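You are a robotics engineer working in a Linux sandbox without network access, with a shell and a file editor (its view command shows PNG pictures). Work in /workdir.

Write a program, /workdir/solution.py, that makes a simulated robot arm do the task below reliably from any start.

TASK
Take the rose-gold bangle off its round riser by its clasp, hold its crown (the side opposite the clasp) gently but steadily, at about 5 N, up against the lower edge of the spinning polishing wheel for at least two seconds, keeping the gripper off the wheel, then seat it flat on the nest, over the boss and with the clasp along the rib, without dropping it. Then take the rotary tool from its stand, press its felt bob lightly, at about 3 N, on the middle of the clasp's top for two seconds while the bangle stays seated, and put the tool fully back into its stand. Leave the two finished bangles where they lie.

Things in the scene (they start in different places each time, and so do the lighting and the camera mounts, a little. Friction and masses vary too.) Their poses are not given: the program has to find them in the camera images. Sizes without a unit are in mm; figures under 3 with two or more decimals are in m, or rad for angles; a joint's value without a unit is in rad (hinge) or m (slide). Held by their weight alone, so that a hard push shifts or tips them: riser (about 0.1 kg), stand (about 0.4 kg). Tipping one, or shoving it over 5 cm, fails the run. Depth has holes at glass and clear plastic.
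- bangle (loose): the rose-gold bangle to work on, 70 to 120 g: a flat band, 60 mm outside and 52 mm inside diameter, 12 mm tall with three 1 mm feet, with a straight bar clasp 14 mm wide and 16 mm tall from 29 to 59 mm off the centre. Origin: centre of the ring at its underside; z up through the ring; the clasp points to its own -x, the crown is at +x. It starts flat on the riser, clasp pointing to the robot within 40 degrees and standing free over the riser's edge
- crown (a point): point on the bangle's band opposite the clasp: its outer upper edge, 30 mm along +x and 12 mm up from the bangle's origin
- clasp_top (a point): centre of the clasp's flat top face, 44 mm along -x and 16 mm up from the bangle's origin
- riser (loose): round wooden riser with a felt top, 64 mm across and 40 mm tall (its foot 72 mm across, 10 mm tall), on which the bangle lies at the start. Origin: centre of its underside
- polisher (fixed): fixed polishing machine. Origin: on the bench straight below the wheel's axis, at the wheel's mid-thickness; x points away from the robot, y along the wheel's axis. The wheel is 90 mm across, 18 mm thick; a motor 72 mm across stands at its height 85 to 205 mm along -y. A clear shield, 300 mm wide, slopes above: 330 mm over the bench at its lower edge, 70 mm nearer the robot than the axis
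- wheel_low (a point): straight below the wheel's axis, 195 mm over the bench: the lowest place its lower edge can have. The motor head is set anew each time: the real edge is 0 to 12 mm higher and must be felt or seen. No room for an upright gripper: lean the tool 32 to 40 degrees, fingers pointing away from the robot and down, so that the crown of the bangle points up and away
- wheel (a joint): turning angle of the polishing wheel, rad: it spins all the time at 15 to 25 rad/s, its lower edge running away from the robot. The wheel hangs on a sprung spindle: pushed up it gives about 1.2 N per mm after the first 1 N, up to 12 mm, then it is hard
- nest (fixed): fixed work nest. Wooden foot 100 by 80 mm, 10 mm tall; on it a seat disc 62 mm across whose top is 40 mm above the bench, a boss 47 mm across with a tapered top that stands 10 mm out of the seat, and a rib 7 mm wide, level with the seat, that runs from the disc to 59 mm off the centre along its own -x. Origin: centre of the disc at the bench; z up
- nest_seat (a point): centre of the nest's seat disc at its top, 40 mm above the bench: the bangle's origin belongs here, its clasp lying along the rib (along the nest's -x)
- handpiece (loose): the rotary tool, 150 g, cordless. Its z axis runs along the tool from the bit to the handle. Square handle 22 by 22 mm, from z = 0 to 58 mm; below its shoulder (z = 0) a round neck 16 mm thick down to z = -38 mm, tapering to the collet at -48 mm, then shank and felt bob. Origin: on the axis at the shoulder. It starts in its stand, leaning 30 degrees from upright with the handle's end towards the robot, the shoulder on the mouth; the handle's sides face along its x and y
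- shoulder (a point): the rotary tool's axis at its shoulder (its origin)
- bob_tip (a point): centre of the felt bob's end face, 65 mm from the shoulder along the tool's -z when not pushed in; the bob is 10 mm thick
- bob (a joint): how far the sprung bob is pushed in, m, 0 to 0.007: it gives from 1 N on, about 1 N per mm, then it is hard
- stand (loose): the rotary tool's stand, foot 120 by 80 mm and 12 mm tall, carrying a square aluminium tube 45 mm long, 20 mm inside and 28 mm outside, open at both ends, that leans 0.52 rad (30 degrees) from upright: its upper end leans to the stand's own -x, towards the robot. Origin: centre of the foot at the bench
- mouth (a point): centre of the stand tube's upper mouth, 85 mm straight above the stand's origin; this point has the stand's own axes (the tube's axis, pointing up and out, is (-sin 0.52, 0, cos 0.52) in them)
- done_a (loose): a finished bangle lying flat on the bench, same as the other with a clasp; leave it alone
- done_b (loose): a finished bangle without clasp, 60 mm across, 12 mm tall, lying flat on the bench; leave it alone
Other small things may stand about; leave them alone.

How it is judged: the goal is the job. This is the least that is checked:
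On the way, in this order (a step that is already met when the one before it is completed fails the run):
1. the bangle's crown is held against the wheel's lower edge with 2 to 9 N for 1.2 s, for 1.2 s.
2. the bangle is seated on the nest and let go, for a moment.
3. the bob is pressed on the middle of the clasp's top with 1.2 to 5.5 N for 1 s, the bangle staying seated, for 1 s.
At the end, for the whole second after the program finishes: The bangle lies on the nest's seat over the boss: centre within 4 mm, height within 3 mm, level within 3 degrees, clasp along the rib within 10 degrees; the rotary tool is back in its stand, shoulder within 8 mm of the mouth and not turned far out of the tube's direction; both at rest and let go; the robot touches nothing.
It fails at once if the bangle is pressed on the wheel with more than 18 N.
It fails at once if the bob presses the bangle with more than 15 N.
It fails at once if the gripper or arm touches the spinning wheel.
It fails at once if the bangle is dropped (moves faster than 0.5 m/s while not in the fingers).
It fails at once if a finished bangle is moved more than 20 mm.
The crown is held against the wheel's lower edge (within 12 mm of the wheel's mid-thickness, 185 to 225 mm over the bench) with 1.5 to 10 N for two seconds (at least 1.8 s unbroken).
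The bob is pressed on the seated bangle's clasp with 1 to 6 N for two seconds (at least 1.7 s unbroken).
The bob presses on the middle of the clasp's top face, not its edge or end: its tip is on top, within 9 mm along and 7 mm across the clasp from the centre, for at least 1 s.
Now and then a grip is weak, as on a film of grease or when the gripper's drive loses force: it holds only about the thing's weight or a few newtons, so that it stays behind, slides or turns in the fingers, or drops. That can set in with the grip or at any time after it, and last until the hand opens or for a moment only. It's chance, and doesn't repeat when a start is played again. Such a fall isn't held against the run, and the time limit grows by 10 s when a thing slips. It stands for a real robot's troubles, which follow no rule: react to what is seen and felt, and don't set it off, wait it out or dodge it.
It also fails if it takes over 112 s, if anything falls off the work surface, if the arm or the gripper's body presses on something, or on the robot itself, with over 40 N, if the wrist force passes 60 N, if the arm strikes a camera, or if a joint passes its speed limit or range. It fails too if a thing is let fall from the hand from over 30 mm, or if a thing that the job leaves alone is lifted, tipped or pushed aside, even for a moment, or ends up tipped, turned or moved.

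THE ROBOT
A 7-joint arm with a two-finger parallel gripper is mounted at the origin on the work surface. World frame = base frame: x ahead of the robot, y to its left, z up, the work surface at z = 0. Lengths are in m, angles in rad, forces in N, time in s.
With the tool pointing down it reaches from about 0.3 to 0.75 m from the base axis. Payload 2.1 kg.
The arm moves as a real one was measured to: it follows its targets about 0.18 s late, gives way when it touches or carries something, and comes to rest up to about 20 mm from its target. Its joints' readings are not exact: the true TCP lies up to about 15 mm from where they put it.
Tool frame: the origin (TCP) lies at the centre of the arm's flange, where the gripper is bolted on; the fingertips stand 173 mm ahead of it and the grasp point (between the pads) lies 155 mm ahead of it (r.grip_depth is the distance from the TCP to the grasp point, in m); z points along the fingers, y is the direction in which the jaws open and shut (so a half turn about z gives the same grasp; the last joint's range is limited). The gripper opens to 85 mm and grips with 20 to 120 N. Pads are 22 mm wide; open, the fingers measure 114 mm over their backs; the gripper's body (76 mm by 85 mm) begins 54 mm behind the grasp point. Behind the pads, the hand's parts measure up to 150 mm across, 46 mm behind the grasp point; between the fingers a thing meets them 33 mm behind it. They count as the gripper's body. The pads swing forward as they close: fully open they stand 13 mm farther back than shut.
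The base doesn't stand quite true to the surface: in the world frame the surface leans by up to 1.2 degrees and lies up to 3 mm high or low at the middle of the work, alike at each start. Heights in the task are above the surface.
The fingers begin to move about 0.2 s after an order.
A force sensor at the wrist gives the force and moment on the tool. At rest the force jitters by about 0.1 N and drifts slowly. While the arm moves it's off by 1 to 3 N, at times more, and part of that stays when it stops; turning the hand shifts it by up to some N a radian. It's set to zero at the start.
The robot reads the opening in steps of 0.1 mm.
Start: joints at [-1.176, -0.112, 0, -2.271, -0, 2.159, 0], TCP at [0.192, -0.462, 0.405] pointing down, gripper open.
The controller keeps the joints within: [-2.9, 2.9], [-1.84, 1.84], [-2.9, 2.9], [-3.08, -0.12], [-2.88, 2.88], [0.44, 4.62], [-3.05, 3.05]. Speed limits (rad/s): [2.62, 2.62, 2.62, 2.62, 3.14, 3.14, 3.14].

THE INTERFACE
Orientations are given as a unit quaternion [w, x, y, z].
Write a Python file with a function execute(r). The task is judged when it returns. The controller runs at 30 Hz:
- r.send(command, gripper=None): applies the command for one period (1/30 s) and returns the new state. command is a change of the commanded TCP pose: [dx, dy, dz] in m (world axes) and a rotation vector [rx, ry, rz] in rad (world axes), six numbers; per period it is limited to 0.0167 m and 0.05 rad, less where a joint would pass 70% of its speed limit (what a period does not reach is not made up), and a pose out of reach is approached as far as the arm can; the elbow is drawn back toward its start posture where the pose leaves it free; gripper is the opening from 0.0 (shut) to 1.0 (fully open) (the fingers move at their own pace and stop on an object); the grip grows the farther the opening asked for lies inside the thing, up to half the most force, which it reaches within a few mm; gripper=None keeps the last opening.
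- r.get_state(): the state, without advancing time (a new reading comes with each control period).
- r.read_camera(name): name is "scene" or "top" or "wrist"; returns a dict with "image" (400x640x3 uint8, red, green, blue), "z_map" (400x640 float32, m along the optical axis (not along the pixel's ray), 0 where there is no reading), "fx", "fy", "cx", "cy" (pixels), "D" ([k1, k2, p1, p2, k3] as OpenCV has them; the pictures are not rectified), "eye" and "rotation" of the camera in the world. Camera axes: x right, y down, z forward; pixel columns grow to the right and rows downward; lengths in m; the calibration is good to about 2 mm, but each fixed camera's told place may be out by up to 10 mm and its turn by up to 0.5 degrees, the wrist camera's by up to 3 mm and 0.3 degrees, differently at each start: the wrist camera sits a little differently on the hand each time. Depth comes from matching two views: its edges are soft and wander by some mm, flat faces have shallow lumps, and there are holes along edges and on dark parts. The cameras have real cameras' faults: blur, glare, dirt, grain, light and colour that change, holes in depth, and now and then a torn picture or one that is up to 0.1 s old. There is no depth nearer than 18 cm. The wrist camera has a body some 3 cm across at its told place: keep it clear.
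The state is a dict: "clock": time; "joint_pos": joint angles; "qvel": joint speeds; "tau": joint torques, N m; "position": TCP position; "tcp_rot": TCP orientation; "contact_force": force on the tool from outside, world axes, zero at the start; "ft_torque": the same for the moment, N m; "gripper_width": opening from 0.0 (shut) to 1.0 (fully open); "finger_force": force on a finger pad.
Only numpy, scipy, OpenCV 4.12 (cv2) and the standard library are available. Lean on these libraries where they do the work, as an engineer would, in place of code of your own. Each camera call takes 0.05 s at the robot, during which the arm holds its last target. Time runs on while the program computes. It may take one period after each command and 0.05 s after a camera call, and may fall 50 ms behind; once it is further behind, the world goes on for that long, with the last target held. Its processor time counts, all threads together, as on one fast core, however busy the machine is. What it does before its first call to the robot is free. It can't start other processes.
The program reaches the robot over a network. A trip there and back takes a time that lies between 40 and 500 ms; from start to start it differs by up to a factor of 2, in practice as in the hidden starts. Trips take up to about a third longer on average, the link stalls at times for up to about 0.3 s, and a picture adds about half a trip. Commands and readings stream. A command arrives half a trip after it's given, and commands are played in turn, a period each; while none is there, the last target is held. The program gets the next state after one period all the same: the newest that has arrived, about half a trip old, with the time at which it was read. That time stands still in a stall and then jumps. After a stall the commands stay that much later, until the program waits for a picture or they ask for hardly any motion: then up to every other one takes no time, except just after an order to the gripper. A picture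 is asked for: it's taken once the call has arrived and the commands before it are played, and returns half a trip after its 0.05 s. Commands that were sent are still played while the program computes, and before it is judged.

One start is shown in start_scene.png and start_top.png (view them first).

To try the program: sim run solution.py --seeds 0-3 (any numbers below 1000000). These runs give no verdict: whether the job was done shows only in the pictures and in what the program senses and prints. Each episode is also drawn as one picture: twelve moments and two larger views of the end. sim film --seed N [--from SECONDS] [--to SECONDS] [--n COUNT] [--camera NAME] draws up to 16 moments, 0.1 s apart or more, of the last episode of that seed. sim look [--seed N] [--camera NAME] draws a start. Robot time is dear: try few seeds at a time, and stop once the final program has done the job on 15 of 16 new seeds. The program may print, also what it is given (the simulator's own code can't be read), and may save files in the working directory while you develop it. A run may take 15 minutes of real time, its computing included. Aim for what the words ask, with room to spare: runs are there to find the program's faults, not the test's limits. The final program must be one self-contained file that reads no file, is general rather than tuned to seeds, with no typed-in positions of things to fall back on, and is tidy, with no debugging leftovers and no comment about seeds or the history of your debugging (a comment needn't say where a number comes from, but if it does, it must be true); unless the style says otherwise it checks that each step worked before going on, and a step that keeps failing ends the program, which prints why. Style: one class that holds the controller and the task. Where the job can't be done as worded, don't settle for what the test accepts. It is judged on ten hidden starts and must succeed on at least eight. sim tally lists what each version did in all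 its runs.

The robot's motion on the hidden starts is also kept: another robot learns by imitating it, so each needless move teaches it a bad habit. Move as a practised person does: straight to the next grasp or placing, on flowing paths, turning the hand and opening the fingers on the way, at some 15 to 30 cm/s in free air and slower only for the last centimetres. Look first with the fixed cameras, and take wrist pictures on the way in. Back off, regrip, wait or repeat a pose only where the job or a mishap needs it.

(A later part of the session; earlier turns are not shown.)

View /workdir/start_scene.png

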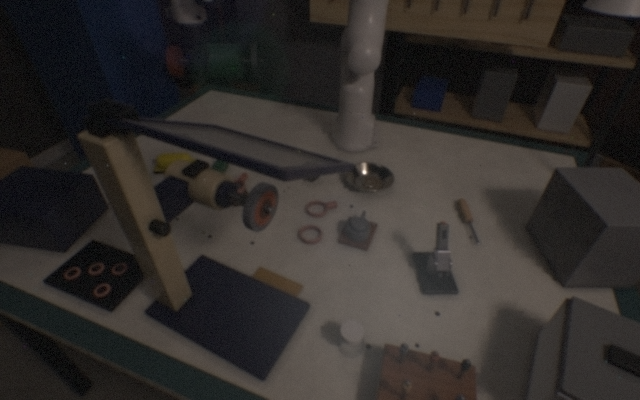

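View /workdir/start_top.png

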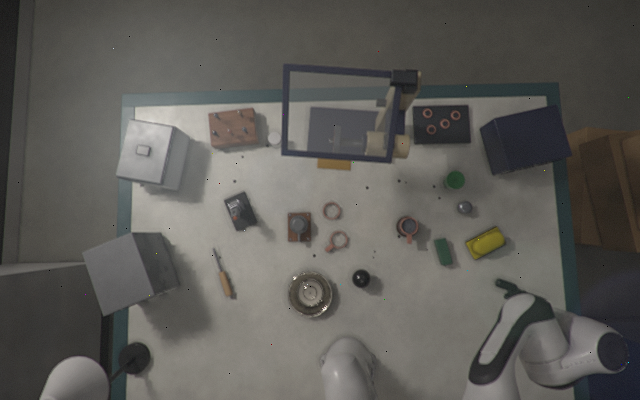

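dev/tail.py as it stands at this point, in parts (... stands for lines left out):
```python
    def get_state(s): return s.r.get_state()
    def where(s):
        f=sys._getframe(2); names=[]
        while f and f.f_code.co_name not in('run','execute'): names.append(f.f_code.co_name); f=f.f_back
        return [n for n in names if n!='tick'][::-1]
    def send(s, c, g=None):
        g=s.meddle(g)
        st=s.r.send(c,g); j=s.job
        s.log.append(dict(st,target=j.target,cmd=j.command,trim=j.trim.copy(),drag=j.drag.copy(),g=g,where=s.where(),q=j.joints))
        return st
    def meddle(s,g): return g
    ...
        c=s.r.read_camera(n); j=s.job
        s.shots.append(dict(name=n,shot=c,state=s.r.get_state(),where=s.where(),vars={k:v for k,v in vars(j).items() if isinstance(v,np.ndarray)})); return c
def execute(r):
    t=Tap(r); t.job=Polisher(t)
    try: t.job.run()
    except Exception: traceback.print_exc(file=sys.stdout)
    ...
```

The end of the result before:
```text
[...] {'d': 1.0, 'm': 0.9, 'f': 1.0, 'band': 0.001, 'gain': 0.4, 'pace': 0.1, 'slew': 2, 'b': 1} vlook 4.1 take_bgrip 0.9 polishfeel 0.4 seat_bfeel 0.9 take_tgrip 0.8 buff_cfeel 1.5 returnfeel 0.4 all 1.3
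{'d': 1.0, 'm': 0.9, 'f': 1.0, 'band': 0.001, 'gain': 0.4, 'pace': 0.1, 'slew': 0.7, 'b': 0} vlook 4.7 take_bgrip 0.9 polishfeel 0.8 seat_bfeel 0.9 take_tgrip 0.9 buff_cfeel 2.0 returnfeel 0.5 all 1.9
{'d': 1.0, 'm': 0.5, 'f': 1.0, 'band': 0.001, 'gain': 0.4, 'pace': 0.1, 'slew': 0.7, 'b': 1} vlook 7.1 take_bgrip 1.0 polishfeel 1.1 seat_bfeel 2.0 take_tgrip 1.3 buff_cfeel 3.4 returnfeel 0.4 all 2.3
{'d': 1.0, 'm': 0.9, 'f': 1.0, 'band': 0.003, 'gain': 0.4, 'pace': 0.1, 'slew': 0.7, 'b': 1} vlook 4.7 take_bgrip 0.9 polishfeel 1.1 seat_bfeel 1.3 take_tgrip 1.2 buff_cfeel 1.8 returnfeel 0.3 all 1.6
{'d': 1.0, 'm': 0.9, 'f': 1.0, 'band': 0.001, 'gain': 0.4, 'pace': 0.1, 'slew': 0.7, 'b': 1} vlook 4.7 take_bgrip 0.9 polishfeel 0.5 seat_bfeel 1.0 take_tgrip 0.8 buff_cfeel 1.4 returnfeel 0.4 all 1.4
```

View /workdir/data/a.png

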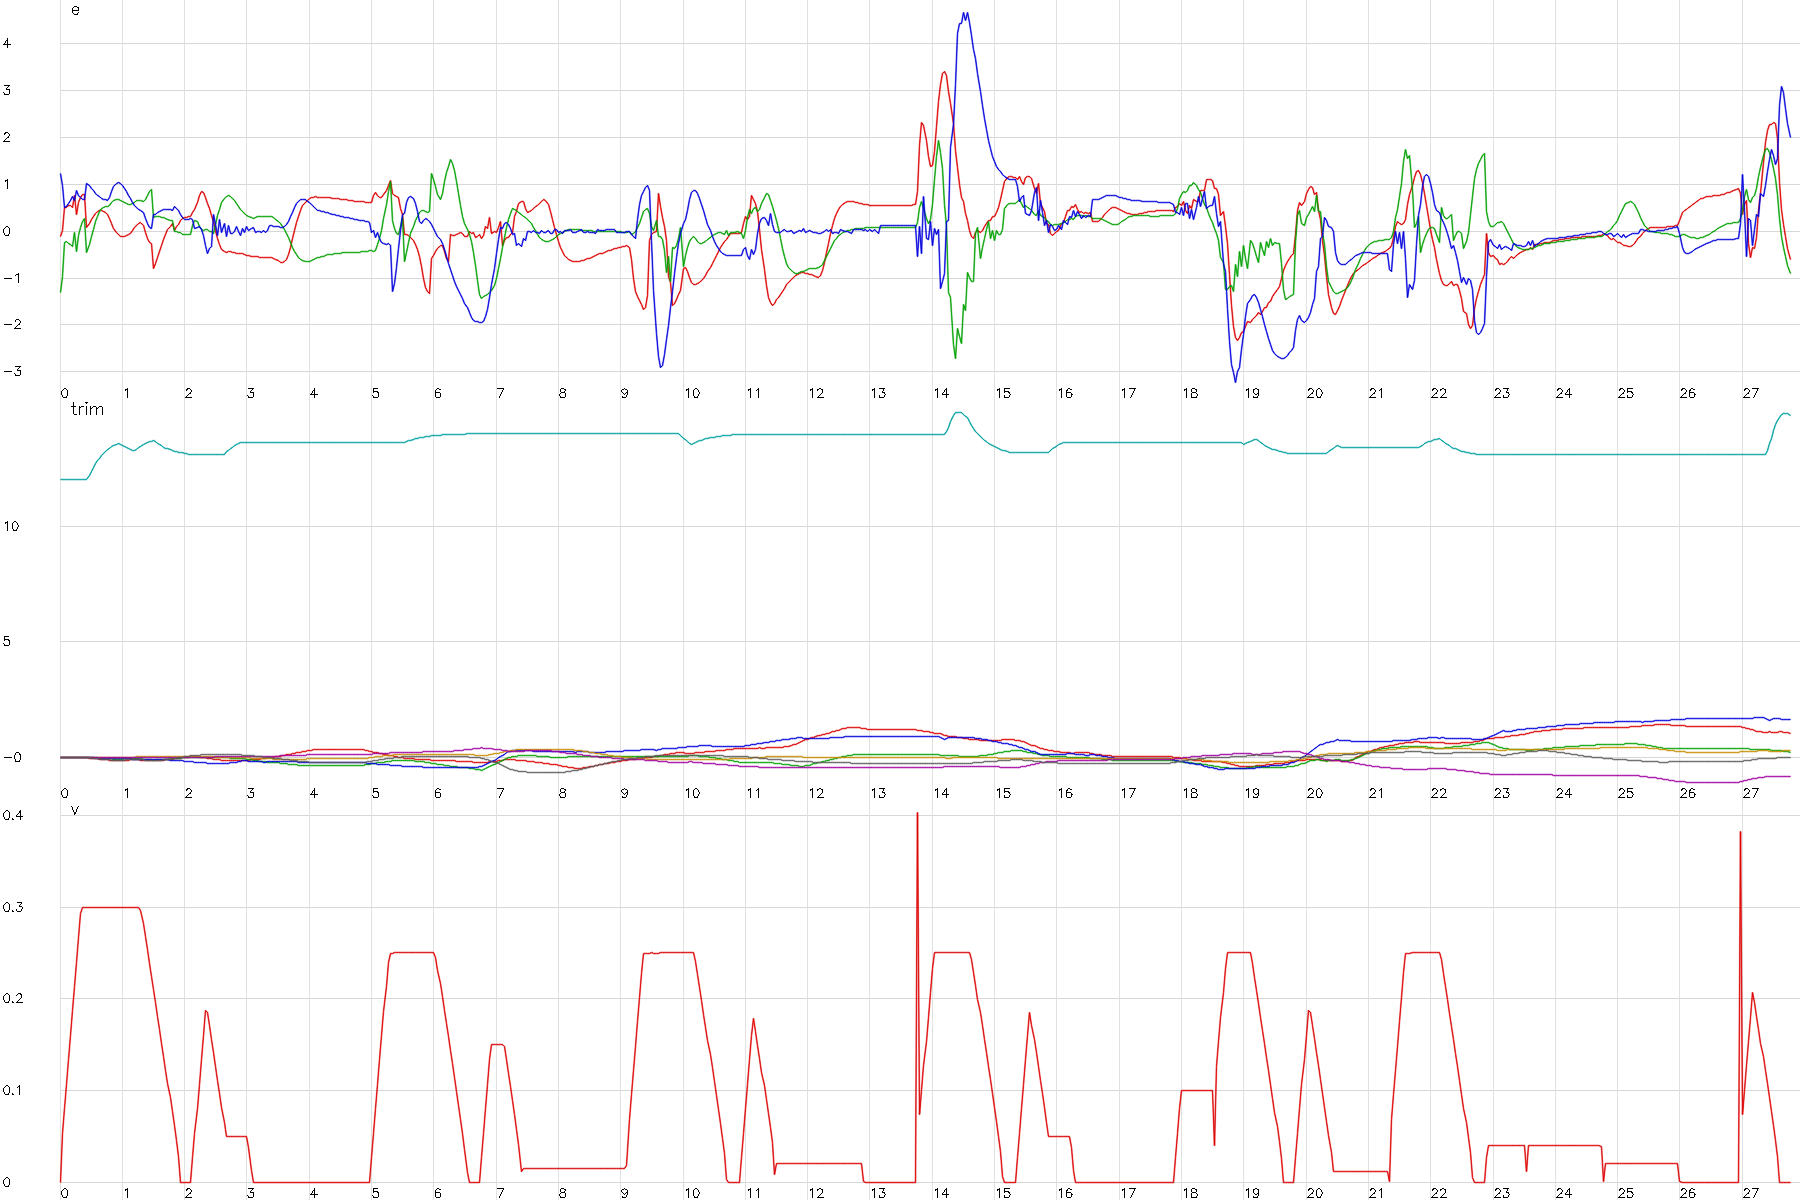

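```bash
cd /workdir; cp solution.py dev/v2_solution.py; python3 - <<'E'
s=open('solution.py').read()
def rep(a,b):
    global s
    assert s.count(a)==1,(s.count(a),a)
    s=s.replace(a,b)
a=s.index("# The servo's spring");b=s.index("def kinematics")
s=s[:a]+'''# The servo's spring, damper and mass, each as a part at the joints and a part at the flange, its dry friction
# and the torque it lacks against gravity: all fitted to logged moves.
STIFFNESS = np.diag([43.0, 31, 53, 24, 35, 26, 10]), np.diag([400.0, 400, 400, 16, 16, 16])
DAMPING = np.diag([5.0, 7, 6.5, 5, 3.6, 2.4, 1]), np.diag([35.0, 35, 35, 2, 2, 2])
INERTIA = np.diag([0.18, 0.63, 0.13, 0.13, 0.09, 0.09, 0.04]), np.diag([4.2, 4.2, 4.2, 0, 0, 0])
FRICTION = np.array([0.38, 1.0, 0.67, 0.9, 0.76, 0.52, 0.46])
SAG = np.array([0, 0.76, 0, -0.87, 0.1, -0.44, 0]), np.array([0, 0, 4.2, 0, 0, 0])
# True joint angle minus its reading, fitted to wrist pictures of the bench from many postures.
READING_ERROR = np.array([0.07, 0.04, 0.26, -0.39, 1.47, -0.75, 0.0]) * DEG
ELBOW_PULL = np.array([0, 1, 1, 1, 1, 1, 0]) * 0.5 * DT
LEVER = np.array([1, 1, 1, 0.22, 0.22, 0.22])    # weighs turning (rad) against travel (m)
FULL_OPENING = 85                                # mm


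'''+s[b:]
rep('''def heading(T):''','''def distance(A, B):
    return np.linalg.norm(A[:3, 3] - B[:3, 3])


def pitched(T, point, angle):
    """T turned about its own y axis through one of its own points."""
    return T @ pose(point, turn("y", angle)) @ pose(-np.asarray(point))


def pitch(T):
    """How far T's x axis points below the xy plane."""
    return np.arctan2(-T[2, 0], T[0, 0])


def heading(T):''')
rep('turn("y", np.arctan2(-T[2, 0], T[0, 0])) @ DOWN','turn("y", pitch(T)) @ DOWN')
rep('''def match_plan(top, plan, headings):
    """Where on the map a plan fits best, and how well (up to 1)."""
    n = 26
    u, v = np.mgrid[-n:n + 1, -n:n + 1] * CELL / MM

    def correlate(layer, pattern, method=cv2.TM_CCORR):
        return cv2.matchTemplate(layer, cv2.GaussianBlur(pattern.astype(np.float32), (0, 0), 0.8), method)

    layers = {kind: map_layer(top, kind, spec[1]) for kind, spec in plan(u, v).items() if kind != "height"}
''','''def near(T, radius):
    return np.hypot(GRID[0] - T[0, 3], GRID[1] - T[1, 3]) < radius


def match_plan(top, plan, headings, taken=()):
    """Where on the map a plan fits best, away from the poses already taken, and how well (up to 1)."""
    n = 26
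    u, v = np.mgrid[-n:n + 1, -n:n + 1] * CELL / MM

    def correlate(layer, pattern, method=cv2.TM_CCORR):
        return cv2.matchTemplate(layer, cv2.GaussianBlur(pattern.astype(np.float32), (0, 0), 0.8), method)

    layers = {kind: map_layer(top, kind, spec[1]) for kind, spec in plan(u, v).items() if kind != "height"}
    barred = sum((near(T, 0.035) for T in taken), np.zeros(GRID[0].shape))[n:-n, n:-n]
''')
rep('''        h = parts["height"].astype(float)
        score = 2 * correlate(top.height, h) / (around + correlate(top.seen, h * h) + 0.05 * (h * h).sum())
''','''        score = -3 * barred
        if "height" in parts:
            h = parts["height"].astype(float)
            score += 2 * correlate(top.height, h) / (around + correlate(top.seen, h * h) + 0.05 * (h * h).sum())
''')
rep("best[0] / (1 + len(layers))","best[0] / len(parts)")
rep('''def nest_plan(''','''def lying_bangle_plan(x, y):
    return dict(red=(bangle_plan(x, y)["red"][0], 14))


def nest_plan(''')
rep('''# ---------------------------------------------------------------- exact poses''','''def free_spot(top, wish, limit):
    """A clear patch of bench near a wished place and short of an x limit, headed away from the robot."""
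    busy = (cv2.blur(top.height, (5, 5)) > 7) | (cv2.blur(map_layer(top, "red", 10), (2, 2)) > 0.11)
    room = cv2.distanceTransform((~busy).astype(np.uint8), cv2.DIST_L2, 5) * CELL
    cost = np.hypot(GRID[0] - wish[0], GRID[1] - wish[1]) - 8 * np.minimum(room, 0.075)
    cost[(GRID[0] > limit) | (np.hypot(*GRID) < 0.42)] = np.inf
    x, y = GRID.reshape(2, -1)[:, cost.argmin()]
    return top.bench @ pose([x, y, 0], turn("z", np.arctan2(y, x)))


# ---------------------------------------------------------------- exact poses''')
rep("def search_edges(view, model, T, reach, pitch):","def search_edges(view, model, T, reach, grain):")
rep("Reach is in mm and degrees; pitch is one of each.","Reach is in mm and degrees; grain is one of each.")
rep("np.repeat(pitch, 3)","np.repeat(grain, 3)")
s=s.replace("pitch=","spacing=").replace("/ pitch))","/ spacing))").replace("T, pitch)","T, spacing)")
rep('''def fit_edges(''','''def evidence(view, model, T):
    """Grows with each of the model's edge points that shows, and falls with each that should and does not."""
    points, along = visible_edges(view, model, T)
    if len(points) < 12:
        return -np.inf
    uv, normal = outline(view, points, along, T)
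    return float((edge_strength(view, uv[None], normal[None]) - 0.3).sum() / np.sqrt(len(points)))


def fit_edges(''')
a=s.index("TUBE = at(");b=s.index("PADS =")
s=s[:a]+'''TUBE = at(0, 0, 85, turn("y", -0.52))
BANGLE = [block(-58.8, -29.2, -6.8, 6.8, 0.5, 15.8, spacing=1.5),
          *(disc(radius, z, z) for radius in (25.8, 29.6) for z in (1, 12)),
          *(block(26.2, 28.9, -6.5, 6.5, 1, 12, T=pose(R=turn("z", k * np.pi / 7)), drawn=False) for k in range(14))]
NEST = [block(-57.6, 41.6, -39.6, 39.6, 0.5, 9.6), disc(30.8, 10, 39.8), block(-59, -30, -3.5, 3.5, 10, 40),
        disc(20, 50, 50), *(disc(4, 11, 11, T=at(x, y, 0)) for x in (-50, 34) for y in (-32, 32))]
POLISHER = [block(0, 180, -200, 100, 0, 12, spacing=5), block(-44, 0, -60, 60, 0, 2)]
STAND = [block(-59.4, 58.6, -39.4, 39.4, 0.5, 11.5, spacing=3), block(-14, 14, -19, 19, -70, -0.5, T=TUBE, drawn=False)]
EMPTY_STAND = STAND + [block(-half, half, -half, half, 0, 0, T=TUBE, spacing=1) for half in (10, 14)]
RESTING = TUBE @ at(-2, 0, 0, turn("y", -DEG))     # the tool in its stand lies on the tube's lower wall


def handle(T=np.eye(4)):
    """The handle with its end button and its label."""
    return [block(-10.3, 10.3, -10.3, 10.3, 0.7, 57.3, T=T, spacing=3), disc(6, 58, 60.5, T=T),
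            block(24, 44, -5, 5, 0, 0, T=T @ at(-11.2, 0, 0, turn("y", -np.pi / 2)), spacing=1)]


HANDLE = handle()
TOOL = HANDLE + [disc(8, -38, 0), disc(5, -65, -56)]
FULL_STAND = STAND + handle(RESTING)
'''+s[b:]
s=s[:s.index("CROWN = at(")]
s+='''CROWN = np.array([30, 0, 12]) * MM
UNDER_CROWN = np.array([30, 0, 0]) * MM
BOB_TIP = np.array([0, 0, -65]) * MM
CLASP_TOP = at(-44, 0, 16)
SEAT = at(0, 0, 40)
WHEEL_LEAN = 36 * DEG

# How each thing is held: its width, the hand's pose on it, the point of the hand it turns about if it slips,
# and the turns (degrees) that a slip can give it.
# The fingertips end just above the clasp's underside, clear of the rib. On the tool the hand leans 10 degrees
# less than the tube does, which keeps the wrist away from its singular posture.
BANGLE_HOLD = SimpleNamespace(name="bangle", model=BANGLE, width=14, grasp=at(-47, 0, 19.5, DOWN),
                              pivot=np.array([0, 0, 11]) * MM, turns=range(-16, 130, 12))
TOOL_HOLD = SimpleNamespace(name="tool", model=TOOL, width=22, grasp=at(0, 0, 35, leaning(-10 * DEG)),
                            pivot=np.zeros(3), turns=range(-24, 37, 12))


class Mishap(Exception):
    """A step went wrong in a way that another try may mend."""


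class Failure(Exception):
    """The job cannot go on."""


class BangleFinisher:
    """The arm's controller and the job. Poses of the hand are poses of the grasp point."""

    def __init__(self, robot):
        self.robot = robot
        self.state = robot.get_state()
        self.to_flange = pose([0, 0, -robot.grip_depth])
        self.home = self.target = self.hand
        self.command = self.reading
        self.posture = self.state["joint_pos"] + READING_ERROR
        self.joints = deque([self.posture] * 5, maxlen=5)
        self.targets = deque([self.target] * 40, maxlen=40)
        self.forces = deque([np.zeros(3)] * 30, maxlen=30)
        self.trim, self.drag, self.load = np.zeros(6), np.zeros(7), np.zeros(6)
        self.opening, self.speed = FULL_OPENING, 0.0
        self.delay = 14.0          # periods from a target to the state that shows it
        self.touching = 0          # periods for which contact may still show in the state
        self.hold = None           # what is in the fingers
        self.held = None           # its pose in the hand
        self.polished = self.seated = self.buffed = False

    # ------------------------------------------------------------ readings

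    @property
    def reading(self):
        return from_quat(self.state["position"], self.state["tcp_rot"])

    @property
    def hand(self):
        return kinematics(self.state["joint_pos"] + READING_ERROR)[0] @ inv(self.to_flange)

    @property
    def width(self):
        return self.state["gripper_width"] * FULL_OPENING

    def force(self, periods=3):
        return np.mean(list(self.forces)[-periods:], 0)

    # ------------------------------------------------------------ servo

    def tick(self, target=None, contact=False):
        """One control period towards a hand pose, leading the arm by what friction, lag and weight hold it back."""
        if target is not None:
            self.target = target
        self.targets.append(self.target)
        self.touching = round(self.delay) + 8 if contact else max(self.touching - 1, 0)
        if not self.touching:
            self.update_trim()

        q = self.joints
        flange, J = kinematics(q[-1])
        back = J.T @ inv(J @ J.T + 1e-4 * np.eye(6))
        q.append(q[-1] + back @ offset(moved(self.target, self.trim) @ self.to_flange, flange)
                 + (np.eye(7) - back @ J) @ (ELBOW_PULL * (self.posture - q[-1])))
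        rate, gain = (q[3] - q[1]) / (2 * DT), (q[4] - 2 * q[2] + q[0]) / (2 * DT) ** 2
        self.drag = np.clip(self.drag + np.clip((q[3] - q[2]) / 0.0006, -0.7, 0.7), -1, 1)
        K, D, M = (joints + J.T @ hand @ J for joints, hand in (STIFFNESS, DAMPING, INERTIA))
        torque = FRICTION * self.drag + D @ rate + M @ gain + SAG[0] + J.T @ (SAG[1] + self.load)

        change = offset(kinematics(q[2] + np.linalg.solve(K, torque) - READING_ERROR)[0], self.command)
        change /= max(1, np.linalg.norm(change[:3]) / 0.0165, np.linalg.norm(change[3:]) / 0.049)
        self.command = moved(self.command, change)
        self.state = self.robot.send(change, self.opening / FULL_OPENING)
        self.forces.append(np.array(self.state["contact_force"]))
        if self.hold and self.width < self.hold.width / 2:
            lost, self.hold = self.hold, None
            raise Mishap(f"the {lost.name} slipped out of the fingers")

    def update_trim(self):
        """Integrate the error against the earlier target that the state answers to, and learn how old that is."""
        hand, ages = self.hand, round(self.delay) + np.arange(-4, 5)
        past = [self.targets[-age] for age in ages]
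        nearest = np.argmin([np.linalg.norm((T - hand)[:3] * [0.15, 0.15, 0.15, 1]) for T in past])
        pace = np.linalg.norm(offset(past[0], past[-1]) * LEVER) / (8 * DT)
        if pace > 0.12:
            self.delay = np.clip(self.delay + 0.1 * (ages[nearest] - self.delay), 7, 26)
        error = np.clip(offset(past[nearest], hand) * LEVER, -5 * MM, 5 * MM) / LEVER
        self.trim += error * 0.3 / self.delay / (1 + (pace / 0.12) ** 2)

    def wait(self, seconds, contact=False):
        self.speed = 0.0
        for _ in range(round(seconds / DT)):
            self.tick(contact=contact)

    def brake(self):
        step = offset(self.targets[-1], self.targets[-2])
        self.load = np.zeros(6)
        for share in np.linspace(0.9, 0, 2 + int(np.linalg.norm(step * LEVER) / MM)):
            self.tick(moved(self.target, step * share), contact=True)
        self.speed = 0.0

    def move(self, *poses, speed=0.27, arrive=0.0, contact=False, until=None):
        """Sweep past the first poses, rounding them off, to the last, and reach it at the speed `arrive`.

        Stops short, and gives True, as soon as `until()` holds."""
        start = self.target
        corners = np.array([offset(T, start) for T in (start, *poses)])
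        degree = min(2, len(poses))
        knots = np.r_[[0] * degree, np.linspace(0, 1, len(corners) - degree + 1), [1] * degree]
        path = BSpline(knots, corners, degree)(np.linspace(0, 1, 200))
        way = np.r_[0, np.cumsum(np.linalg.norm(np.diff(path, axis=0) * LEVER, axis=1))]
        done = 0.0
        while done < way[-1] - arrive * DT / 2:
            braking = np.sqrt(arrive ** 2 + 2 * 0.45 * max(way[-1] - done - self.speed * DT / 2, 0))
            self.speed = max(min(speed, self.speed + 0.7 * DT, braking), 0.005)
            done += self.speed * DT
            self.tick(moved(start, np.array([np.interp(done, way, column) for column in path.T])), contact)
            if until and until():
                self.speed = 0.0
                return True
        self.speed = arrive
        return False

    def resisted(self, direction, threshold):
        """A test for more force against a direction than there is now."""
        zero = self.force()
        return lambda: (zero - self.force()) @ direction > threshold

    def ease(self, direction):
        """Take the push off a contact without leaving it."""
        ahead = (self.target - self.hand)[:3, 3] @ direction
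        self.move(shifted(self.target, -direction * max(ahead - 1.5 * MM, 0)), speed=0.06, contact=True)

    def feel(self, direction, reach, speed):
        """Creep on until something resists. Gives the force reading just before that, or None."""
        start, calm = self.target, 0
        knocked = self.resisted(direction, 5.0)
        before = self.force()
        for n in range(1, round(reach / speed / DT + self.delay)):
            self.tick(shifted(start, direction * min(reach, n * speed * DT)))
            J = kinematics(self.state["joint_pos"])[1]
            calm = calm + 1 if np.linalg.norm(J[:3] @ self.state["qvel"]) < 2.2 * speed else 0
            if calm >= 10:    # the force reading is only true while the arm is slow
                zero = np.median(list(self.forces)[-min(calm, 26):-4], 0)
                if (zero - self.force(4)) @ direction > 0.8:
                    return zero
            if knocked():
                return before
        return None

    def press(self, point, direction, force, spring, reach, speed):
        """Feel for a sprung thing (N/m) with a point of what is held, then hold a force on it for over 2 s."""
        zero = self.feel(direction, reach, speed)
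        if zero is None:
            raise Mishap(f"the {self.hold.name} met nothing")
        start, touch, effort, since = self.target, self.hand, 0.0, None
        arm = apply(start @ self.held, point) - (start @ self.to_flange)[:3, 3]
        unseen = deque([300 * speed * DT] * round(self.delay), maxlen=round(self.delay))    # force still on its way
        for _ in range(round(7 / DT)):
            felt = (zero - self.force()) @ direction
            lack = force - felt - sum(unseen)
            unseen.append(np.clip(0.13 * lack, -0.3, 0.2) if abs(lack) > 0.06 * force else 0.0)
            effort += unseen[-1]
            self.load = effort * np.r_[direction, np.cross(arm, direction)]
            self.tick(shifted(start, direction * effort / spring), contact=True)
            if (self.hand - touch)[:3, 3] @ direction > force / spring + 6 * MM or effort > 2.5 * force:
                raise Mishap(f"the {self.hold.name} gave way in the fingers")
            if abs(felt - force) > 0.25 * force:
                since = None
            elif since is None:
                since = self.state["clock"]
            elif self.state["clock"] - since > 2.1:
                self.load = np.zeros(6)
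                print(f"{self.state['clock']:.1f} s: held {felt:.1f} N with the {self.hold.name}")
                return
        raise Mishap("the force would not settle")

    def grip(self, hold, thing):
        self.opening = 0
        for _ in range(45):
            self.tick(contact=True)
            if self.state["finger_force"] > 45 or self.width < hold.width / 2:
                break
        if abs(self.width - hold.width) > 3 or self.state["finger_force"] < 45:
            self.release(hold.width + 26)
            raise Mishap(f"no firm grip on the {hold.name}")
        self.hold, self.held = hold, between_pads(inv(self.hand) @ thing)

    def release(self, opening, ease=None):
        narrow, self.hold, self.opening = self.width, None, opening
        if ease is not None:
            self.ease(ease)
        for _ in range(45):
            if self.width > narrow + 2:
                break
            self.tick(contact=True)

    # ------------------------------------------------------------ seeing

    def top_map(self):
        top = as_map(as_view(self.robot.read_camera("top")))
        self.state = self.robot.get_state()
        return top

    def survey(self):
        """Rough poses of everything, from the top camera."""
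        headings = np.arange(-48, 49, 8) * DEG
        for _ in range(4):
            self.top = self.top_map()
            self.nest, nest_score = match_plan(self.top, nest_plan, headings)
            self.riser, bangle_score = match_plan(self.top, bangle_plan, headings, [self.nest])
            self.stand, stand_score = match_plan(self.top, stand_plan, headings, [self.nest, self.riser])
            self.polisher = find_polisher(self.top)
            if min(nest_score, bangle_score, stand_score) > 0.7 and self.polisher is not None:
                self.bangle = self.riser @ SEAT
                self.map_error = None
                return
        raise Failure("the top camera does not show the bangle, nest, stand and polisher")

    def calibrate(self):
        """Find how the wrist camera really sits on the hand, from where it sees the open pads."""
        for _ in range(3):
            view = as_view(self.robot.read_camera("wrist"))
            self.state = self.robot.get_state()
            add_edges(view)
            self.mount = self.told_mount = inv(self.reading) @ view.T
            pads = search_edges(view, PADS, self.reading, [4.2, 4.2, 4.2, 0, 0, 0], [0.7, 1])
            pads, found = fit_edges(view, PADS, pads, [2, 2, 2, 0, 0, 0])
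            if found > 0.7:
                self.mount = inv(pads) @ view.T
                return

    def look(self):
        """A wrist picture with its true pose and the bench as it shows there."""
        self.wait(0.17)
        view = as_view(self.robot.read_camera("wrist"))
        self.state = self.robot.get_state()
        view.hand = view.T @ inv(self.told_mount) @ inv(self.reading) @ self.hand
        view.T = view.hand @ self.to_flange @ self.mount
        view.screens = [(fingers(self.state["gripper_width"]), view.hand @ self.to_flange)]
        view.bench = bench_frame(cloud(view, 4))
        add_edges(view)
        self.targets.extend([self.target] * round(self.delay))
        self.forces.extend([np.array(self.state["contact_force"])] * 3)
        return view

    def see_held(self, view):
        """Measure how the thing sits in the fingers. Gives whether it was made out."""
        hold = self.hold
        pivot = apply(inv(self.held), hold.pivot)

        def fit(guess, reach, grain):
            rough = search_edges(view, hold.model, view.hand @ guess, reach, grain)
            return fit_edges(view, hold.model, rough, [1, 0.7, 1, 0.5, 2, 0.7])

        T, found = fit(self.held, [2, 1, 2, 0, 2, 0], [1, 1])
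        if found < 0.62:
            guesses = [view.hand @ pitched(inv(hold.grasp), pivot, angle * DEG) for angle in hold.turns]
            rough = [search_edges(view, hold.model, guess, [12, 0, 18, 0, 6, 0], [1.5, 2]) for guess in guesses]
            rough.sort(key=lambda guess: -evidence(view, hold.model, guess))
            fits = [fit(inv(view.hand) @ guess, [1, 1, 1, 0, 1, 0], [1, 1]) for guess in rough[:3]] + [(T, found)]
            T, found = max(fits, key=lambda result: evidence(view, hold.model, result[0]))
        view.screens.append((hold.model, T))
        if found > 0.5:
            self.held = inv(view.hand) @ T
        return found > 0.5

    def locate(self, name, model, guess, reach, swing, height=0.0):
        """Look, and give the exact pose of a thing standing level near a guess (mm, degrees; height in m)."""
        for _ in range(3):
            view = self.look()
            if self.hold and not self.see_held(view):
                continue
            rough = search_edges(view, model, laid_on(view.bench, guess, height), [reach, reach, 0, 0, 0, swing], [1.5, 3])
            T, found = fit_edges(view, model, rough, [3, 3, 0.1, 0, 0, 3])
            if found > 0.6:
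                return T
            reach, swing = min(reach + 12, 45), swing + 3
        raise Mishap(f"the wrist camera does not make out the {name}")

    def check_hold(self, slide, twist):
        """The thing must sit within so many mm and degrees of how it should, in a firm grip."""
        wrong = self.hold.grasp @ self.held
        there = apply(wrong, apply(self.hold.grasp, self.hold.pivot)) - apply(self.hold.grasp, self.hold.pivot)
        if np.linalg.norm(there) > slide * MM or abs(pitch(wrong)) > twist * DEG:
            raise Mishap(f"the {self.hold.name} has moved in the fingers")
        if self.state["finger_force"] < 35:
            raise Mishap(f"the grip on the {self.hold.name} is weak")

    # ------------------------------------------------------------ the bangle

    def take_bangle(self):
        height = apply(inv(self.top.bench), self.bangle[:3, 3])[2]
        height = SEAT[2, 3] if height > 0.025 else 0.0
        self.move(self.bangle @ at(-40, -10, 95, DOWN), speed=0.3)
        self.bangle = self.locate("bangle", BANGLE, self.bangle, 27, 12, height)
        if self.map_error is None:
            self.map_error = (self.bangle - self.riser)[:3, 3] * [1, 1, 0]
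            self.polisher, self.nest, self.stand = (shifted(T, self.map_error) for T in (self.polisher, self.nest, self.stand))
        self.opening = 40
        grasp = self.bangle @ BANGLE_HOLD.grasp @ at(0, 0, -1 if height == 0 else 0)
        self.move(shifted(grasp, UP * 0.04), shifted(grasp, UP * 0.018), arrive=0.07)
        self.move(grasp, speed=0.07)
        self.grip(BANGLE_HOLD, self.bangle)

    def under_wheel(self, back, height, lean):
        """Hand pose with the crown short of the wheel's axis and at a height (mm), leaning in the arm's own plane."""
        x, y, _ = self.polisher[:3, 3]
        frame = self.polisher @ pose(R=turn("z", np.arctan2(y, x) - heading(self.polisher)))
        return frame @ at(-back, 0, height, leaning(lean)) @ pose(-apply(self.held, CROWN))

    def lifted(self, height):
        """The present target, straight up at a height."""
        return shifted(self.target, UP * (height - self.target[2, 3]))

    def polish_crown(self):
        self.move(self.lifted(0.13), self.under_wheel(110, 135, 12 * DEG), self.under_wheel(50, 150, 28 * DEG))
        self.polisher = self.locate("polisher", POLISHER, self.polisher, 18, 3)
        self.check_hold(slide=5, twist=6)
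        self.move(self.under_wheel(3, 162, 35 * DEG), self.under_wheel(0, 186, WHEEL_LEAN), speed=0.15, arrive=0.016)
        self.press(CROWN, UP, 5.0, 1200, reach=0.032, speed=0.016)
        self.polished = True

    def way_out(self):
        """Poses to pass on leaving: down and back from under the wheel, or else straight up."""
        if self.target[2, 2] < -np.cos(24 * DEG):
            return [self.lifted(max(self.target[2, 3], 0.13))]
        back = self.target[:3, 2] * [-1, -1, 0] / np.linalg.norm(self.target[:2, 2])
        low = self.lifted(min(self.target[2, 3], 0.122))
        upright = pose(R=turn("z", heading(low))) @ pose(R=leaning(18 * DEG))
        return [low, pose(low[:3, 3] + back * (np.hypot(*low[:2, 3]) - 0.55), upright[:3, :3])]

    def seat_bangle(self):
        way = self.way_out()
        for _ in range(3):
            self.move(*way, self.nest @ at(-15, -10, 122, DOWN))
            self.nest = self.locate("nest", NEST, self.nest, 18, 12)
            self.check_hold(slide=7, twist=12)
            seated = self.nest @ SEAT @ inv(self.held)
            stopped = self.resisted(-UP, 2.5)
            self.move(shifted(seated, UP * 0.04), shifted(seated, UP * 0.014), arrive=0.025)
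            if self.move(shifted(seated, -UP * 0.016), speed=0.025, until=stopped):
                for _ in range(round(self.delay) + 6):
                    if abs(self.hand[2, 3] - seated[2, 3]) < 2.5 * MM:
                        self.release(40, ease=-UP)
                        self.bangle, self.seated = self.nest @ SEAT, True
                        return
                    self.tick(contact=True)
            way = [self.lifted(0.11)]
        raise Mishap("the bangle does not go down on the seat")

    # ------------------------------------------------------------ the rotary tool

    @property
    def tube_axis(self):
        return (self.stand @ TUBE)[:3, 2]

    def see_tool_in_stand(self, *way):
        self.opening = 50
        self.move(*way, self.stand @ RESTING @ at(0, 0, 72) @ TOOL_HOLD.grasp)
        self.stand = self.locate("tool in its stand", FULL_STAND, self.stand, 18, 12)

    def take_tool(self):
        self.see_tool_in_stand(self.lifted(0.19))
        tool, axis = self.stand @ RESTING, self.tube_axis
        grasp = tool @ TOOL_HOLD.grasp
        self.move(shifted(grasp, axis * 0.055), shifted(grasp, axis * 0.02), arrive=0.08)
        self.move(grasp, speed=0.08)
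        self.grip(TOOL_HOLD, tool)
        self.move(shifted(self.target, axis * 0.072), speed=0.14, arrive=0.14)

    def over_clasp(self, height):
        return self.bangle @ CLASP_TOP @ at(0, 0, height) @ pose(-BOB_TIP) @ inv(self.held)

    def buff_clasp(self):
        beside = shifted(self.over_clasp(48), self.bangle[:3, :3] @ [0.02, 0.045, 0])
        self.move(shifted(self.target, self.tube_axis * 0.04), beside)
        self.bangle = self.locate("seated bangle", BANGLE, self.nest, 9, 12, SEAT[2, 3])
        if distance(self.bangle, self.nest @ SEAT) > 4.5 * MM or abs(heading(inv(self.nest) @ self.bangle)) > 8 * DEG:
            self.seated = False
            raise Mishap("the bangle is not square on the nest")
        self.check_hold(slide=14, twist=14)
        self.move(self.over_clasp(34), self.over_clasp(7), arrive=0.011)
        self.press(BOB_TIP, -UP, 3.0, 1000, reach=0.017, speed=0.011)
        self.buffed = True

    def in_tube(self, height, tilt=0.0):
        """Hand pose with the bob's tip on the tube's axis, at a height (mm) over the mouth."""
        return self.stand @ TUBE @ at(0, 0, height, turn("y", tilt)) @ pose(-BOB_TIP) @ inv(self.held)

    def return_tool(self):
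        way = [self.lifted(max(self.target[2, 3], 0.215)), self.in_tube(45)]
        for _ in range(3):
            self.move(*way, self.in_tube(22))
            self.stand = self.locate("stand", EMPTY_STAND, self.stand, 9, 3)
            axis, stopped = self.tube_axis, self.resisted(-self.tube_axis, 2.5)
            tilt = pitch(inv(self.stand @ TUBE) @ self.hand @ self.held)
            if abs(tilt) > 4 * DEG:    # it has turned in the fingers: hook the bob into the mouth before lining it up
                blocked = (self.move(self.in_tube(12, tilt), self.in_tube(-9, tilt), speed=0.03, until=stopped)
                           or self.move(self.in_tube(-12), speed=0.06))
            else:
                blocked = self.move(self.in_tube(12), self.in_tube(-6), speed=0.04, arrive=0.04, until=stopped)
            if not blocked and (self.move(self.in_tube(-55), speed=0.06, arrive=0.025, until=stopped)
                                or self.move(self.in_tube(-83), speed=0.025, until=stopped)):
                if (self.hand - self.in_tube(-65))[:3, 3] @ axis < 5 * MM:
                    self.release(50, ease=-axis)
                    return
            way = [shifted(self.target, axis * ((self.in_tube(15) - self.target)[:3, 3] @ axis))]
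        raise Failure("the tool does not go into its stand")

    # ------------------------------------------------------------ after a mishap

    def lay_bangle_down(self):
        """Put a bangle that hangs askew in the fingers flat on a free patch of the bench."""
        spot = free_spot(self.top, self.target[:2, 3], self.polisher[0, 3] - 0.16)
        self.move(*self.way_out(), spot @ at(-25, 0, 120, DOWN))
        for loosen in (False, True):
            view = self.look()
            if not self.see_held(view) and not self.see_held(self.look()):
                raise Failure("the wrist camera does not make out the bangle in the fingers")
            spot = laid_on(view.bench, spot)
            droop = pitch(inv(spot) @ self.hand @ self.held)
            lean = droop if abs(droop) < 15 * DEG else 0.0
            flat = spot @ at(10, 0, 0)
            touching = pitched(flat, UNDER_CROWN, droop - lean) @ inv(self.held)
            stopped = self.resisted(-UP, 1.5)
            self.move(shifted(touching, UP * 0.012), arrive=0.02)
            self.move(shifted(touching, -UP * 0.003), speed=0.02, until=stopped)
            if loosen:
                self.opening = BANGLE_HOLD.width - 0.5
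                self.wait(0.5, contact=True)
            pivot = apply(inv(self.held), BANGLE_HOLD.pivot)
            arc = [pose(apply(pitched(flat, UNDER_CROWN, angle), pivot), touching[:3, :3]) @ pose(-BANGLE_HOLD.pivot)
                   for angle in np.linspace(droop - lean, 0, 7)[1:]]
            arc = [shifted(T, -UP * 0.003) for T in arc]
            jammed = self.resisted(-UP, 6.0)
            if not self.move(*arc, speed=0.06, contact=True, until=jammed) or loosen or self.hand[2, 3] < arc[-1][2, 3] + 0.012:
                break
            self.move(self.lifted(0.12))
        self.release(40, ease=-UP)
        self.bangle = flat

    def find_fallen_bangle(self):
        """Clear the top camera's view and find the bangle, telling it from the finished one by the first picture."""
        self.opening = FULL_OPENING
        self.move(*self.way_out(), self.home @ at(0, 0, 50), speed=0.3)
        self.wait(0.2)
        top, headings = self.top_map(), np.arange(-180, 180, 12) * DEG
        finished, _ = match_plan(self.top, lying_bangle_plan, headings, [self.riser, self.nest])
        for plan, support, least in ((bangle_plan, SEAT, 0.72), (lying_bangle_plan, np.eye(4), 0.55)):
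            T, score = match_plan(top, plan, headings, [finished, self.nest])
            if score > least:
                self.bangle = shifted(T @ support, self.map_error)
                if apply(inv(self.polisher) @ self.bangle, CLASP_TOP[:3, 3])[0] > -0.11:
                    raise Failure("the bangle fell under the wheel and shield, where an upright hand has no room")
                return
        raise Failure("the fallen bangle cannot be found")

    def recover(self):
        """Get everything out of the fingers and into a known place."""
        self.brake()
        if self.hold is TOOL_HOLD:
            self.return_tool()
        if self.hold is BANGLE_HOLD:
            self.lay_bangle_down()
        elif self.opening == 0 and not self.seated:
            self.find_fallen_bangle()
        self.opening = 50 if self.seated else FULL_OPENING
        if self.target[2, 3] < 0.17:
            self.move(shifted(self.target, -self.target[:3, 2] * (0.075 if self.seated else 0.045)), arrive=0.05)

    # ------------------------------------------------------------ the job

    def finish(self):
        """Do the steps that are still open."""
        if not self.seated:
            self.take_bangle()
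            if not self.polished:
                self.polish_crown()
            self.seat_bangle()
        if not self.buffed:
            self.take_tool()
            self.buff_clasp()
            self.return_tool()
        self.see_tool_in_stand()

    def run(self):
        self.calibrate()
        self.survey()
        mishap = None
        for _ in range(5):
            try:
                if mishap:
                    self.recover()
                self.finish()
                print(f"{self.state['clock']:.1f} s: done")
                return
            except Mishap as trouble:
                mishap = trouble
                print(f"{self.state['clock']:.1f} s: {mishap}")
        raise Failure(f"too many mishaps, the last: {mishap}")


def execute(r):
    try:
        BangleFinisher(r).run()
    except Failure as failure:
        print(f"Stopped: {failure}")
'''
open('solution.py','w').write(s)
t=open('dev/tail.py').read()
t=t.replace("Polisher(t)","BangleFinisher(t)").replace("q=j.joints","delay=j.delay").replace("not in('run','execute')","not in('run','execute','finish')")
t+='''
_fit=fit_edges
def fit_edges(view,model,T,spread):
    R,q=_fit(view,model,T,spread); f=sys._getframe(1)
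    if f.f_code.co_name=='locate': print('   %s %.2f'%(f.f_locals['name'],q),offset(inv(laid_on(view.bench,f.f_locals['guess'],f.f_locals['height']))@R,np.eye(4))/np.repeat([MM,DEG],3))
    return R,q
_see=BangleFinisher.see_held
def see(self,view):
    ok=_see(self,view); q=_fit(view,self.hold.model,view.screens[-1][1],[0]*6)[1]
    print('   held %s %.2f'%(self.hold.name,q),offset(self.hold.grasp@self.held,np.eye(4))/np.repeat([MM,DEG],3)); return ok
BangleFinisher.see_held=see
'''
open('dev/tail.py','w').write(t)
E
cat > dev/t19.py <<'E'
from lib import *
import solution as S
ims=[]
for tag in('b_2361','b_4925','b_9338','b_9542','b_4916','b_3328'):
    d=load(tag);Sh=d['shots'][2:];print(tag)
    top=as_map(as_view(d['shots'][1]['shot']));hs=np.arange(-48,49,8)*DEG;t=time.process_time()
    n,a=match_plan(top,nest_plan,hs);b,b_=match_plan(top,bangle_plan,hs,[n]);st,c=match_plan(top,stand_plan,hs,[n,b]);print('  top %.2f %.2f %.2f'%(a,b_,c),time.process_time()-t,match_plan(top,lying_bangle_plan,np.arange(-180,180,12)*DEG,[n,b])[1],free_spot(top,[.56,0],.52)[:2,3]*1e3)
    for i,nm,M,key,h,hold in((0,'b',BANGLE,'bangle',.04,None),(1,'w',POLISHER,'polisher',0,BANGLE_HOLD),(2,'n',NEST,'nest',0,BANGLE_HOLD),(3,'fs',FULL_STAND,'stand',0,None),(4,'sb',BANGLE,'bangle',.04,TOOL_HOLD),(5,'es',EMPTY_STAND,'stand',0,TOOL_HOLD)):
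        t=time.process_time();v=mk(Sh[i]);s=''
        if hold:
            j=BangleFinisher.__new__(BangleFinisher);j.hold=hold;j.held=h0=Sh[i]['vars']['held'];ok=j.see_held(v);q=fit_edges(v,hold.model,v.screens[-1][1],[0]*6)[1];s='held %s %.2f %s'%(ok,q,own(j.held,h0))
            if i==2:ims.append(draw(v,[(BANGLE,v.hand@j.held)],130,4.8))
        g=laid_on(v.bench,Sh[i]['vars'][key],h);T,q=fit_edges(v,M,search_edges(v,M,g,[18,18,0,0,0,12],[1.5,3]),[3,3,.1,0,0,3]);print('  ',nm,'%.2f'%q,own(T,g)[[0,1,5]],s,'%.2fs'%(time.process_time()-t))
sheet(ims,3)
E
OMP_NUM_THREADS=1 python3 dev/t19.py
```

View /workdir/data/a.png

```text
b_2361
  top 0.90 0.77 0.85 0.2604067560000001 0.7233251333236694 [497. -88.]
   b 0.86 [-8.4 -4.1 -2.5]  0.07s
   w 0.76 [ 2.8  1.7 -0.5] held True 0.84 [ 0.5  0.1 -1.   0.3  1.1  0.2] 0.13s
   n 0.79 [ 3.4  3.2 -0.3] held True 0.84 [ 1.   0.2 -1.6 -0.   1.   0.3] 0.14s
   fs 0.87 [1.3 2.7 0.8]  0.07s
   sb 0.86 [ 1.7  0.8 -0.4] held True 0.76 [ 0.5  0.2 -0.2 -0.2  0.7  0.5] 0.12s
   es 0.93 [-0.4  0.  -0.1] held True 0.78 [ 0.2  0.1 -0.9 -0.1  0.1  0. ] 0.12s
b_4925
  top 0.92 0.79 0.83 0.2463998919999999 0.8964293003082275 [497. -85.]
   b 0.87 [ 2.4  3.9 -2.5]  0.07s
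   w 0.86 [-1.8  2.1 -0.3] held True 0.84 [-0.2 -0.2  0.9  0.2  0.5  0.2] 0.12s
   n 0.82 [-1.4  2.9  0.3] held True 0.87 [ 1.1  0.2 -1.9 -0.   0.8  0.2] 0.14s
   fs 0.79 [2.1 3.8 0.9]  0.07s
   sb 0.85 [ 1.9 -0.4 -0.2] held True 0.79 [0.1 0.2 1.  0.  0.5 0.3] 0.12s
   es 0.92 [-0.8  1.2  1.1] held True 0.76 [-0.  -0.   0.  -0.3  0.2  0.4] 0.12s
b_9338
  top 0.89 0.82 0.86 0.24739653299999986 0.8602504134178162 [410.  92.]
   b 0.86 [ 7.1 -5.6 -5.9]  0.07s
   w 0.93 [ 1.1  4.  -0.3] held True 0.81 [-1.1 -0.5  0.5  0.1  2.1  0.2] 0.12s
   n 0.81 [-0.3  2.7  0.2] held True 0.87 [-0.3  0.1 -0.8  0.1  2.5  0.6] 0.15s
   fs 0.82 [-1.2  4.2  1.2]  0.07s
   sb 0.81 [ 1.6 -0.2  0.6] held True 0.74 [-0.1  0.2  0.5 -0.1  0.5  0.5] 0.13s
   es 0.91 [-3.2 -0.  -0.1] held True 0.71 [-0.  -0.  -0.9 -0.4  0.6  0. ] 0.11s
b_9542
  top 0.91 0.83 0.82 0.2220312799999995 0.8150681853294373 [518. -67.]
   b 0.85 [ 4.5 -2.5 -2.2]  0.06s
   w 0.93 [0.6 3.9 1.5] held True 0.84 [ 1.6  0.1 -2.1  0.1  1.   0.1] 0.11s
   n 0.78 [-4.1  4.6 -3.7] held True 0.82 [ 1.2 -0.1  1.1  0.2 -1.6  0. ] 0.13s
   fs 0.81 [-4.6  7.7  5.6]  0.06s
   sb 0.84 [ 1.6  0.2 -0.4] held True 0.76 [ 0.5  0.4 -1.4 -0.2  1.   0.2] 0.11s
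   es 0.86 [-0.8  0.1  0.1] held True 0.73 [-0.1 -0.1 -0.5 -0.1 -0.   0. ] 0.10s
b_4916
  top 0.91 0.77 0.86 0.2322314839999997 0.6532154083251953 [425.  80.]
   b 0.89 [ 0.4  0.2 -5.4]  0.06s
   w 0.82 [4.3 2.6 0.3] held True 0.81 [ 0.3 -0.1 -1.9  0.2  1.9  0.2] 0.12s
   n 0.81 [1.1 5.9 0.5] held True 0.87 [ 0.9  0.1 -2.   0.1  1.6  0.4] 0.13s
   fs 0.81 [ 4.5  0.2 -0.5]  0.06s
   sb 0.88 [0.8 2.1 0.3] held True 0.78 [ 0.4  0.1 -1.1 -0.2  1.   0.4] 0.11s
   es 0.92 [-0.1  0.2 -0.1] held True 0.72 [ 0.1  0.  -0.3 -0.3  0.1  0.3] 0.11s
b_3328
  top 0.93 0.80 0.85 0.21443915700000105 0.9001519083976746 [512. -73.]
   b 0.85 [ 1.  -0.7 -7.5]  0.06s
   w 0.76 [3.3 3.4 0. ] held True 0.72 [-0.1 -0.4 -2.4  0.2  2.6  0.2] 0.12s
   n 0.84 [2.2 5.5 1.1] held True 0.72 [ 0.3 -0.4 -2.7  0.3  2.8 -0.1] 0.13s
   fs 0.88 [ 4.4  3.6 -1.9]  0.06s
   sb 0.74 [ 1.9 -0.3  0.1] held True 0.79 [ 0.4  0.2 -1.1 -0.3  0.7  0.5] 0.12s
   es 0.86 [-0.7  0.  -0.1] held True 0.80 [ 0.3  0.1 -1.2 -0.2  0.   0.2] 0.11s
```

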